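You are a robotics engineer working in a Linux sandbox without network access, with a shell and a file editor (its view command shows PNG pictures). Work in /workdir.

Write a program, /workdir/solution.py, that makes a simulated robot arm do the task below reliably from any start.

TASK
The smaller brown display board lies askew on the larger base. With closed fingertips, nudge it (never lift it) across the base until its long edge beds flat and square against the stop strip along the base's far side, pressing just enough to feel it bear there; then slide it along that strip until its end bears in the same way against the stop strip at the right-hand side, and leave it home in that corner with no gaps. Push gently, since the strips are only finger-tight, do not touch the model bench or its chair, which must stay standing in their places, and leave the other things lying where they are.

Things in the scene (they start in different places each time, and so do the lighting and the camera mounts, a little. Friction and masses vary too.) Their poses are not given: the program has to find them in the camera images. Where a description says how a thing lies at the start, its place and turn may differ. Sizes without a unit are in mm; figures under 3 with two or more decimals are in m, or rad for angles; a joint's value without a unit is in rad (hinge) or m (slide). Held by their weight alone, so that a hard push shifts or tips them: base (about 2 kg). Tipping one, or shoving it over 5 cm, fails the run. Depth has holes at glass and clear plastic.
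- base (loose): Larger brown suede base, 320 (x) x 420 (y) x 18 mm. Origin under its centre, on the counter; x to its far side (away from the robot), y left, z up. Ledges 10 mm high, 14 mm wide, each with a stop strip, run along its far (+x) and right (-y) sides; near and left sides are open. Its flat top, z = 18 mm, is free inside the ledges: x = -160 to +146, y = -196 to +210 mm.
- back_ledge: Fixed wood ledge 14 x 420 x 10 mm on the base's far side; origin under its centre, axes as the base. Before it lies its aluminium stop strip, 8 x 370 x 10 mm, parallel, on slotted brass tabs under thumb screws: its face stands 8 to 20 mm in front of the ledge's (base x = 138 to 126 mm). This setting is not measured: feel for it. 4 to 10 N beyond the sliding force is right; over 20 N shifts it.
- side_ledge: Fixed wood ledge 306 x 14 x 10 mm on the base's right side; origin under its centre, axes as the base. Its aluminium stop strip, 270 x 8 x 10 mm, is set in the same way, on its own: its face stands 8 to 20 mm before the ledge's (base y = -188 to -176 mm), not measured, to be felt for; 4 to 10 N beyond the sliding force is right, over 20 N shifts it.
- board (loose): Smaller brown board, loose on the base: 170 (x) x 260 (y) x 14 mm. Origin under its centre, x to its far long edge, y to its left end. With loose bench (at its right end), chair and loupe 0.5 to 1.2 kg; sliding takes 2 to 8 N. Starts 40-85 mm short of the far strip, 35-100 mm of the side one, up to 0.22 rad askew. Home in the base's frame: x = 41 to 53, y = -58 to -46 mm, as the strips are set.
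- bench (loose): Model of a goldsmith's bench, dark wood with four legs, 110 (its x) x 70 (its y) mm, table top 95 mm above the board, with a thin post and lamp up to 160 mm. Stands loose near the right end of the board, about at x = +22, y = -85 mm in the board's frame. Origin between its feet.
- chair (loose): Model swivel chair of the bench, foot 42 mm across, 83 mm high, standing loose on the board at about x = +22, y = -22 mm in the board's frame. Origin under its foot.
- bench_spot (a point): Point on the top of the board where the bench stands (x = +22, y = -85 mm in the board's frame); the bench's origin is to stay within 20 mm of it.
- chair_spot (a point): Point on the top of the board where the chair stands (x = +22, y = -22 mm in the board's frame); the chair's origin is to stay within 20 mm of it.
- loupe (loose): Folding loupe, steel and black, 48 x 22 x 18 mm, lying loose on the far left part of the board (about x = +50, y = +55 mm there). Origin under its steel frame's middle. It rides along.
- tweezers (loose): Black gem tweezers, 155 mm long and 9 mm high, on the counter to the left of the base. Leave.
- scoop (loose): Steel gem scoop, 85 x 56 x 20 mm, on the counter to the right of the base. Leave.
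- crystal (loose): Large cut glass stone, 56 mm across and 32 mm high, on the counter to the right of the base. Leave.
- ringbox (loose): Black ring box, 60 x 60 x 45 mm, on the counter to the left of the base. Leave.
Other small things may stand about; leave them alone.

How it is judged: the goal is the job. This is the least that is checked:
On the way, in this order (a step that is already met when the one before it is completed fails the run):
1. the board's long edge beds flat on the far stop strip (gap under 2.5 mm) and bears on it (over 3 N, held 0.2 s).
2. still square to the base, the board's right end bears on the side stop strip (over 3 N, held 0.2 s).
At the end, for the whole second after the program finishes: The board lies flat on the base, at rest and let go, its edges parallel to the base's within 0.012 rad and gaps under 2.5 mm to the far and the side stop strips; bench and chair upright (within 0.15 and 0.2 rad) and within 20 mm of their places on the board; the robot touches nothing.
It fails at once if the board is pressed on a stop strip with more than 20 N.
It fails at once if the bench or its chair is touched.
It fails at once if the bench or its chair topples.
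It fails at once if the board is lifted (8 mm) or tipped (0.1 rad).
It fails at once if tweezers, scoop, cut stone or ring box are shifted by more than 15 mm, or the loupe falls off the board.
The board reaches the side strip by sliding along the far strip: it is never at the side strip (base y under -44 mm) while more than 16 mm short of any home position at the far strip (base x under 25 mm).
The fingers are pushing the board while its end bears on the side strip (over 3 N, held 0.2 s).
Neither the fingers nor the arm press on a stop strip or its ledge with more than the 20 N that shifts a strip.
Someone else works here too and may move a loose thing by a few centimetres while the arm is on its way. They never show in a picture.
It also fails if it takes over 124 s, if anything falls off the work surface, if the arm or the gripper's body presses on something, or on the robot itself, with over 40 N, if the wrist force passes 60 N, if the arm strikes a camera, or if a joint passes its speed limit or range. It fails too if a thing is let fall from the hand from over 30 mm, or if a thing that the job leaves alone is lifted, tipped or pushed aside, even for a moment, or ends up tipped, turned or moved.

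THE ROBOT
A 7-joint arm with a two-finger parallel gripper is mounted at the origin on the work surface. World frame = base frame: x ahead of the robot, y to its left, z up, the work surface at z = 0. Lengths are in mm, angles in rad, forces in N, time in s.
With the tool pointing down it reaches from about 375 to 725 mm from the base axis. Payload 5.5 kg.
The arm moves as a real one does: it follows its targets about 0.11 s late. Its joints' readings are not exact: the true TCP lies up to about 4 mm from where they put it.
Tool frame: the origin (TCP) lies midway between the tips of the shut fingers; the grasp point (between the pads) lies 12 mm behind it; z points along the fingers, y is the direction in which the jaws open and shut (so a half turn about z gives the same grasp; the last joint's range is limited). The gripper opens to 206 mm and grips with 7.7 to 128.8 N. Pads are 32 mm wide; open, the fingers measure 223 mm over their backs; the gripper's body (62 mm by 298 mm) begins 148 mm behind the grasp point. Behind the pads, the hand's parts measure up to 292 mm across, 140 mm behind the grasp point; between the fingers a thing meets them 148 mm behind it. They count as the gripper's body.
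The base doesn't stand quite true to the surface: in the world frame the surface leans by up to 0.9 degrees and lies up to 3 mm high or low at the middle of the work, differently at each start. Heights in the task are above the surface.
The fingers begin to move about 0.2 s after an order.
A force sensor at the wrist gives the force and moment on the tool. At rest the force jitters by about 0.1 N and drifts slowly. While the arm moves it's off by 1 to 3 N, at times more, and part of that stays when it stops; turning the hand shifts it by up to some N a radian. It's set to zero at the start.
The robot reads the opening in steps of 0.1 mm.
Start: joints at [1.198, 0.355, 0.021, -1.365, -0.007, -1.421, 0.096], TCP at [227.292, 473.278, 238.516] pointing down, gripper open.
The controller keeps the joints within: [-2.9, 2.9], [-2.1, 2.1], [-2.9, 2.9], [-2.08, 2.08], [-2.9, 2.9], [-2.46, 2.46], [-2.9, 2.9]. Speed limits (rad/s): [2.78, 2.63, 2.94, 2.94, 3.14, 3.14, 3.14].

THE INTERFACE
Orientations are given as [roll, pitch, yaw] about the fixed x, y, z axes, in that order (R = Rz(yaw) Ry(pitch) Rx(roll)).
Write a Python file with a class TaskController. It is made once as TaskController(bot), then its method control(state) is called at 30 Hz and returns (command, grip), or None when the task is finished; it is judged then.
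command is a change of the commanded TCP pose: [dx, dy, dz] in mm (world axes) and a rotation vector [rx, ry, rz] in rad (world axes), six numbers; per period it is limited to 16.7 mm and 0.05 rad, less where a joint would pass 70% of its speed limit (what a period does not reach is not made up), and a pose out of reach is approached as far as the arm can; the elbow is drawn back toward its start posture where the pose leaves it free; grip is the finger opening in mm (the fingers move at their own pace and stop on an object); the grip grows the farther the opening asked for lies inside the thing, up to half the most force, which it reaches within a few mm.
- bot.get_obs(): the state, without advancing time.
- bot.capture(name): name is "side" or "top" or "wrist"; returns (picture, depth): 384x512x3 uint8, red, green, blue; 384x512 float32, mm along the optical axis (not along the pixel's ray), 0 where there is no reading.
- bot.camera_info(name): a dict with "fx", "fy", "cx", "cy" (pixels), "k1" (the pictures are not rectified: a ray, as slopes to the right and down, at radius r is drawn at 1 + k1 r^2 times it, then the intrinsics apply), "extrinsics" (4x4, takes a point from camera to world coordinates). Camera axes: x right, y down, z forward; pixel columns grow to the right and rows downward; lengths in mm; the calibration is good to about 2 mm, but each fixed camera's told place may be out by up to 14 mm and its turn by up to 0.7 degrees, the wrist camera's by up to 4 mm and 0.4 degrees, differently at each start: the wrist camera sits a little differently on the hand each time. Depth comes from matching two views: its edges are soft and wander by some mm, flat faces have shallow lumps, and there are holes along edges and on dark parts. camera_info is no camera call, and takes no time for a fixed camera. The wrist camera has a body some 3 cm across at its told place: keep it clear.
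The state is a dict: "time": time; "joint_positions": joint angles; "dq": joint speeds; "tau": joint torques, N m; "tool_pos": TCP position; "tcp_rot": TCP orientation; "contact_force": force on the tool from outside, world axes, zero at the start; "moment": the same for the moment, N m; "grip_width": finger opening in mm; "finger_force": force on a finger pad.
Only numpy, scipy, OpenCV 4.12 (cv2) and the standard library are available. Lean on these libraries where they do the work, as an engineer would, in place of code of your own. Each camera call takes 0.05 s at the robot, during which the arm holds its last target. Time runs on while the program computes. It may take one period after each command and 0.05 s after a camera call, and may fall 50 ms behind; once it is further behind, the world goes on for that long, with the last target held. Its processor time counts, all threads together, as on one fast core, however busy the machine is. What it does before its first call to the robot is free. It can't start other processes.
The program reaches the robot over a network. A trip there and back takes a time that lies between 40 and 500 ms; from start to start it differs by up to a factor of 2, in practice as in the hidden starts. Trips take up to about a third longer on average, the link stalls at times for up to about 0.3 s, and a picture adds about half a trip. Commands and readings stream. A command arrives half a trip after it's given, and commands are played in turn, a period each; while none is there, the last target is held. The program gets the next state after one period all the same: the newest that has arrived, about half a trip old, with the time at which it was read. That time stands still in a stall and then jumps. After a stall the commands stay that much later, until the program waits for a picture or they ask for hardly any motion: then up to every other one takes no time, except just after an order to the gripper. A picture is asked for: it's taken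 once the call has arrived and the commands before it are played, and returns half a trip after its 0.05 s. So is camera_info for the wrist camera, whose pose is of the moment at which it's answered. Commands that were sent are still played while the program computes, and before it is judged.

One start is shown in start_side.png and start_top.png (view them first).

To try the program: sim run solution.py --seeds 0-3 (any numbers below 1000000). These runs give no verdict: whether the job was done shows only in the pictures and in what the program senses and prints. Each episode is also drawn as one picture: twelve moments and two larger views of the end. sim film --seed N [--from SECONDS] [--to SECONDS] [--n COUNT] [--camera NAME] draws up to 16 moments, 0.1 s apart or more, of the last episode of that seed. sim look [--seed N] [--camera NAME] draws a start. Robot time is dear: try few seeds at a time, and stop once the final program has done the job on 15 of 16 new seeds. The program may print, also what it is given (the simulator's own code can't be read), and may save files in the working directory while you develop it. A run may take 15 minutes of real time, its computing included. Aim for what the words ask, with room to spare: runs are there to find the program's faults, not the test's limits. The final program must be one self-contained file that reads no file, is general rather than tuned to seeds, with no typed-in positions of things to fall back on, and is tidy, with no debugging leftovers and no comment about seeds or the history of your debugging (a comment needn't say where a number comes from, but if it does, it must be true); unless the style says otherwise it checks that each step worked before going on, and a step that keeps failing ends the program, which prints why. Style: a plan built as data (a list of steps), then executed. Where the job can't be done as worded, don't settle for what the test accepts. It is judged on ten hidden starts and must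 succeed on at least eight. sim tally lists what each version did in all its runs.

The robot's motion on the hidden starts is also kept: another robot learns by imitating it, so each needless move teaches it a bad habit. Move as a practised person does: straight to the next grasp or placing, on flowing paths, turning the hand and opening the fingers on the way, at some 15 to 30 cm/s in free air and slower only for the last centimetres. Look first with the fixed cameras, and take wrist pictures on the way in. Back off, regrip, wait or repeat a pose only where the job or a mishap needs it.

View /workdir/start_side.png

View /workdir/start_top.png

```bash
cd /workdir; ls -la; sim --help; sim run --help; nproc; python3 -c "import matplotlib; print(matplotlib.__version__)"
```

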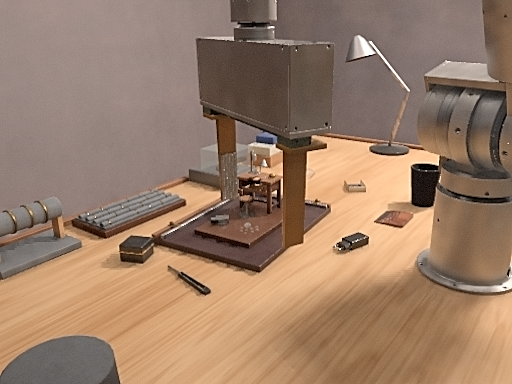

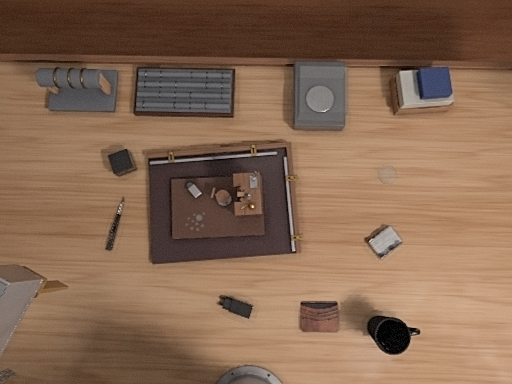

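```text
total 552
drwxr-xr-x  3 agent agent   4096 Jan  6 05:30 .
drwxr-xr-x 23 root  root    4096 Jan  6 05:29 ..
drwxr-xr-x  2 agent agent   4096 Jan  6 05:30 pics
-rw-r--r--  1 agent agent 288358 Jan  1  1970 start_side.png
-rw-r--r--  1 agent agent 260633 Jan  1  1970 start_top.png
usage: sim [-h] {run,look,film,tally} ...

positional arguments:
  {run,look,film,tally}

options:
  -h, --help            show this help message and exit
usage: sim run [-h] [--seeds SEEDS] [--film] program

positional arguments:
  program

options:
  -h, --help     show this help message and exit
  --seeds SEEDS
  --film
4
Traceback (most recent call last):
  File "<string>", line 1, in <module>
    import matplotlib; print(matplotlib.__version__)
    ^^^^^^^^^^^^^^^^^
ModuleNotFoundError: No module named 'matplotlib'
```

```bash
cd /workdir; mkdir -p data; cat > probe.py <<'E'
import numpy as np, pickle, time, os
class TaskController:
    def __init__(s,bot):
        s.bot=bot; s.n=0
        d={'obs':bot.get_obs()}
        for c in ('top','side','wrist'):
            d[c]=bot.capture(c); d[c+'_i']=bot.camera_info(c); print(c,bot.get_obs()['time'])
        print(d['obs']); print([d[c+'_i'] for c in ('top','side','wrist')])
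        pickle.dump(d,open('/workdir/data/p%d.pkl'%int(time.time()*1000),'wb'))
    def control(s,st):
        return None
E
sim run probe.py --seeds 0-3; ls data pics; sim look --help
```

```text
seed 0: ran (2.98 s)
  peaks (forces smoothed over 0.04 s; joint_speed as a share of its limit): {'wrist_N': 0.1, 'joint_speed': 0.0}
  printed:
    top 0.3333
    side 0.7667
    wrist 1.525
    {'time': 0.0, 'joint_positions': array([ 1.19749541,  0.35517489,  0.02127205, -1.36592275, -0.00733119,
           -1.42151422,  0.09551065]), 'dq': array([-7.71318812e-04, -3.32664825e-04, -6.05821458e-04, -9.41825110e-05,
            3.64184685e-04,  1.23156384e-03,  2.16375888e-04]), 'tau': array([-1.15311931e-01, -7.42495963e+01, -3.80337226e+00,  3.78266483e+01,
           -2.19393022e+00, -1.66768121e-02,  2.12039420e-02]), 'tool_pos': array([227.08758755, 472.92530008, 238.10305114]), 'tcp_rot': array([-3.14153476e+00,  9.51151660e-04,  1.12302679e+00]), 'contact_force': array([0., 0., 0.]), 'moment': array([-0.0016267 , -0.00105221, -0.00244682]), 'finger_force': 0.0, 'grip_width': 205.547}
    [{'fx': 412.81981680898343, 'fy': 412.81981680898343, 'cx': 249.85158246891737, 'cy': 188.29497895307026, 'k1': 0.00020911190679104313, 'extrinsics': array([[-1.29963197e-02, -9.86476224e-01,  1.63388357e-01,
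             4.08115106e+02],
           [-9.99889940e-01,  1.39906631e-02,  4.93650309e-03,
            -1.97800172e+01],
           [-7.15565438e-03, -1.63306218e-01, -9.86549480e-01,
             1.18705565e+03],
           [ 0.00000000e+00,  0.00000000e+00,  0.00000000e+00,
             1.00000000e+00]])}, {'fx': 476.41873106802075, 'fy': 476.41873106802075, 'cx': 262.32192491313356, 'cy': 189.96995079146933, 'k1': 0.04483928419333119, 'extrinsics': array([[-8.02334526e-01, -2.13061696e-01,  5.57551811e-01,
            -1.80896311e+02],
           [-5.96694027e-01,  2.63339700e-01, -7.58029314e-01,
             1.04151408e+03],
           [ 1.46814851e-02, -9.40880926e-01, -3.38419175e-01,
             5.05672276e+02],
           [ 0.00000000e+00,  0.00000000e+00,  0.00000000e+00,
             1.00000000e+00]])}, {'fx': 366.23373439186605, 'fy': 366.23373439186605, 'cx': 255.9985741012447, 'cy': 193.36074250223152, 'k1': -0.05348341027552949, 'extrinsics': array([[ 9.01504766e-01, -4.25200730e-01, -8.05822361e-02,
             2.59928934e+02],
           [-4.32769172e-01, -8.85723278e-01, -1.67943797e-01,
             5.34357349e+02],
           [ 3.62627649e-05,  1.86275641e-01, -9.82497524e-01,
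             4.96222962e+02],
           [ 0.00000000e+00,  0.00000000e+00,  0.00000000e+00,
             1.00000000e+00]])}]
seed 1: ran (2.73 s)
  peaks (forces smoothed over 0.04 s; joint_speed as a share of its limit): {'wrist_N': 0.08, 'joint_speed': 0.0}
  printed:
    top 0.2583
    side 0.6583
    wrist 1.2917
    {'time': 0.0, 'joint_positions': array([ 1.19751015,  0.35517643,  0.02126448, -1.36593291, -0.00732712,
           -1.42149913,  0.09549691]), 'dq': array([-6.79611380e-04, -2.47591428e-05,  8.45589471e-04,  5.67503711e-04,
            5.17760589e-04,  6.73565755e-04,  2.19356696e-04]), 'tau': array([-1.03304632e+00, -7.29835242e+01, -3.91644376e+00,  3.80364666e+01,
           -2.23482431e+00,  8.17189037e-02,  2.09903886e-02]), 'tool_pos': array([227.08268586, 472.92842862, 238.09868159]), 'tcp_rot': array([-3.14153300e+00,  9.47968662e-04,  1.12304763e+00]), 'contact_force': array([0., 0., 0.]), 'moment': array([ 0.00241454, -0.00552436,  0.00163444]), 'finger_force': 0.0, 'grip_width': 205.547}
    [{'fx': 412.81981680898343, 'fy': 412.81981680898343, 'cx': 249.85158246891737, 'cy': 188.29497895307026, 'k1': 0.00020911190679104313, 'extrinsics': array([[-1.97282788e-02, -9.86831675e-01,  1.60542956e-01,
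             3.95320202e+02],
           [-9.99770023e-01,  2.08219865e-02,  5.13291934e-03,
             4.71015913e+00],
           [-8.40815066e-03, -1.60404771e-01, -9.87015508e-01,
             1.20145780e+03],
           [ 0.00000000e+00,  0.00000000e+00,  0.00000000e+00,
             1.00000000e+00]])}, {'fx': 476.41873106802075, 'fy': 476.41873106802075, 'cx': 262.32192491313356, 'cy': 189.96995079146933, 'k1': 0.04483928419333119, 'extrinsics': array([[-8.14141872e-01, -1.91770618e-01,  5.48084886e-01,
            -1.74853556e+02],
           [-5.80618420e-01,  2.80940309e-01, -7.64169349e-01,
             1.05961778e+03],
           [-7.43390914e-03, -9.40370444e-01, -3.40070822e-01,
             5.17911275e+02],
           [ 0.00000000e+00,  0.00000000e+00,  0.00000000e+00,
             1.00000000e+00]])}, {'fx': 366.23373439186605, 'fy': 366.23373439186605, 'cx': 255.9985741012447, 'cy': 193.36074250223152, 'k1': -0.05348341027552949, 'extrinsics': array([[ 9.01508736e-01, -4.25193026e-01, -8.05784746e-02,
             2.59927524e+02],
           [-4.32760902e-01, -8.85729438e-01, -1.67932618e-01,
             5.34359375e+02],
           [ 3.30510496e-05,  1.86263936e-01, -9.82499743e-01,
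             4.96229173e+02],
           [ 0.00000000e+00,  0.00000000e+00,  0.00000000e+00,
             1.00000000e+00]])}]
seed 2: ran (2.82 s)
  peaks (forces smoothed over 0.04 s; joint_speed as a share of its limit): {'wrist_N': 0.09, 'joint_speed': 0.0}
  printed:
    top 0.2917
    side 0.725
    wrist 1.3833
    {'time': 0.0, 'joint_positions': array([ 1.19750956,  0.35518244,  0.02126622, -1.36592251, -0.00733693,
           -1.42148986,  0.09550159]), 'dq': array([ 5.06905298e-04,  2.28814557e-04,  3.73206988e-04, -8.05684299e-04,
            1.57524228e-04,  2.81121471e-04,  9.91438305e-05]), 'tau': array([ 6.15609454e-02, -7.45303749e+01, -3.79475772e+00,  3.77798170e+01,
           -2.17273062e+00, -3.21933570e-02, -3.65334779e-03]), 'tool_pos': array([227.08971004, 472.93600135, 238.09981935]), 'tcp_rot': array([-3.14154065e+00,  9.33507737e-04,  1.12304538e+00]), 'contact_force': array([0., 0., 0.]), 'moment': array([ 0.00060809,  0.00317247, -0.00172784]), 'finger_force': 0.0, 'grip_width': 205.547}
    [{'fx': 412.81981680898343, 'fy': 412.81981680898343, 'cx': 249.85158246891737, 'cy': 188.29497895307026, 'k1': 0.00020911190679104313, 'extrinsics': array([[ 1.30670700e-02, -9.84636300e-01,  1.74128137e-01,
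             3.95650328e+02],
           [-9.99802594e-01, -1.54726721e-02, -1.24647528e-02,
             4.23032935e+00],
           [ 1.49674757e-02, -1.73930886e-01, -9.84644109e-01,
             1.21243689e+03],
           [ 0.00000000e+00,  0.00000000e+00,  0.00000000e+00,
             1.00000000e+00]])}, {'fx': 476.41873106802075, 'fy': 476.41873106802075, 'cx': 262.32192491313356, 'cy': 189.96995079146933, 'k1': 0.04483928419333119, 'extrinsics': array([[-8.04517721e-01, -1.98295031e-01,  5.59848476e-01,
            -1.84157652e+02],
           [-5.93850831e-01,  2.83827287e-01, -7.52850092e-01,
             1.06247164e+03],
           [-9.61384131e-03, -9.38147724e-01, -3.46101751e-01,
             5.41102544e+02],
           [ 0.00000000e+00,  0.00000000e+00,  0.00000000e+00,
             1.00000000e+00]])}, {'fx': 366.23373439186605, 'fy': 366.23373439186605, 'cx': 255.9985741012447, 'cy': 193.36074250223152, 'k1': -0.05348341027552949, 'extrinsics': array([[ 9.01503716e-01, -4.25202308e-01, -8.05856448e-02,
             2.59939133e+02],
           [-4.32771357e-01, -8.85720181e-01, -1.67954497e-01,
             5.34351925e+02],
           [ 3.83080879e-05,  1.86286763e-01, -9.82495415e-01,
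             4.96216961e+02],
           [ 0.00000000e+00,  0.00000000e+00,  0.00000000e+00,
             1.00000000e+00]])}]
seed 3: ran (2.8 s)
  peaks (forces smoothed over 0.04 s; joint_speed as a share of its limit): {'wrist_N': 0.08, 'joint_speed': 0.0}
  printed:
    top 0.2833
    side 0.7167
    wrist 1.375
    {'time': 0.0, 'joint_positions': array([ 1.19749349,  0.3551808 ,  0.02125244, -1.36592347, -0.00732337,
           -1.42149936,  0.09550404]), 'dq': array([ 3.73373974e-05,  4.18123382e-04, -1.17280530e-04, -5.30606426e-04,
            8.48250590e-05, -2.73737019e-05, -4.02843990e-05]), 'tau': array([ 9.41841479e-01, -7.43976136e+01, -3.34614686e+00,  3.77731935e+01,
           -2.07945049e+00, -1.15761580e-02,  2.53695483e-02]), 'tool_pos': array([227.09576047, 472.92559415, 238.10014797]), 'tcp_rot': array([-3.14153295e+00,  9.43203479e-04,  1.12301193e+00]), 'contact_force': array([0., 0., 0.]), 'moment': array([-0.00160698, -0.002234  , -0.00341617]), 'finger_force': 0.0, 'grip_width': 205.547}
    [{'fx': 412.81981680898343, 'fy': 412.81981680898343, 'cx': 249.85158246891737, 'cy': 188.29497895307026, 'k1': 0.00020911190679104313, 'extrinsics': array([[ 2.35756965e-02, -9.87968003e-01,  1.52850949e-01,
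             3.92934447e+02],
           [-9.99701509e-01, -2.23178136e-02,  9.94023046e-03,
            -4.67212827e+00],
           [-6.40933065e-03, -1.53039672e-01, -9.88199261e-01,
             1.20754869e+03],
           [ 0.00000000e+00,  0.00000000e+00,  0.00000000e+00,
             1.00000000e+00]])}, {'fx': 476.41873106802075, 'fy': 476.41873106802075, 'cx': 262.32192491313356, 'cy': 189.96995079146933, 'k1': 0.04483928419333119, 'extrinsics': array([[-8.11459263e-01, -1.71298726e-01,  5.58740200e-01,
            -2.09003358e+02],
           [-5.84408311e-01,  2.39305511e-01, -7.75370749e-01,
             1.07509171e+03],
           [-8.89587550e-04, -9.55714193e-01, -2.94295073e-01,
             4.89081757e+02],
           [ 0.00000000e+00,  0.00000000e+00,  0.00000000e+00,
             1.00000000e+00]])}, {'fx': 366.23373439186605, 'fy': 366.23373439186605, 'cx': 255.9985741012447, 'cy': 193.36074250223152, 'k1': -0.05348341027552949, 'extrinsics': array([[ 9.01496880e-01, -4.25218506e-01, -8.05766619e-02,
             2.59942318e+02],
           [-4.32785599e-01, -8.85716693e-01, -1.67936193e-01,
             5.34352747e+02],
           [ 4.14823683e-05,  1.86266372e-01, -9.82499281e-01,
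             4.96226642e+02],
           [ 0.00000000e+00,  0.00000000e+00,  0.00000000e+00,
             1.00000000e+00]])}]
4 run
data:
p1799213424439.pkl
p1799213424465.pkl
p1799213424595.pkl
p1799213424635.pkl

pics:
usage: sim look [-h] [--seed SEED] [--camera CAMERA]

options:
  -h, --help       show this help message and exit
  --seed SEED
  --camera CAMERA
```

```bash
cd /workdir; cat > v.py <<'E'
import pickle,glob,numpy as np,cv2
rows=[]
for f in sorted(glob.glob('data/p*.pkl')):
    d=pickle.load(open(f,'rb'))
    im,z=d['top'];i=d['top_i']
    v,u=np.mgrid[:384,:512]
    P=np.stack([(u-i['cx'])/i['fx']*z,(v-i['cy'])/i['fy']*z,z],-1)@i['extrinsics'][:3,:3].T+i['extrinsics'][:3,3]
    h=cv2.applyColorMap(np.clip((P[...,2]+15)*4,0,255).astype(np.uint8),cv2.COLORMAP_TURBO);h[z==0]=0
    rows.append(np.hstack([im[...,::-1],h,d['wrist'][0][...,::-1]]))
cv2.imwrite('a.png',np.vstack(rows))
E
python3 v.py
```

View /workdir/a.png

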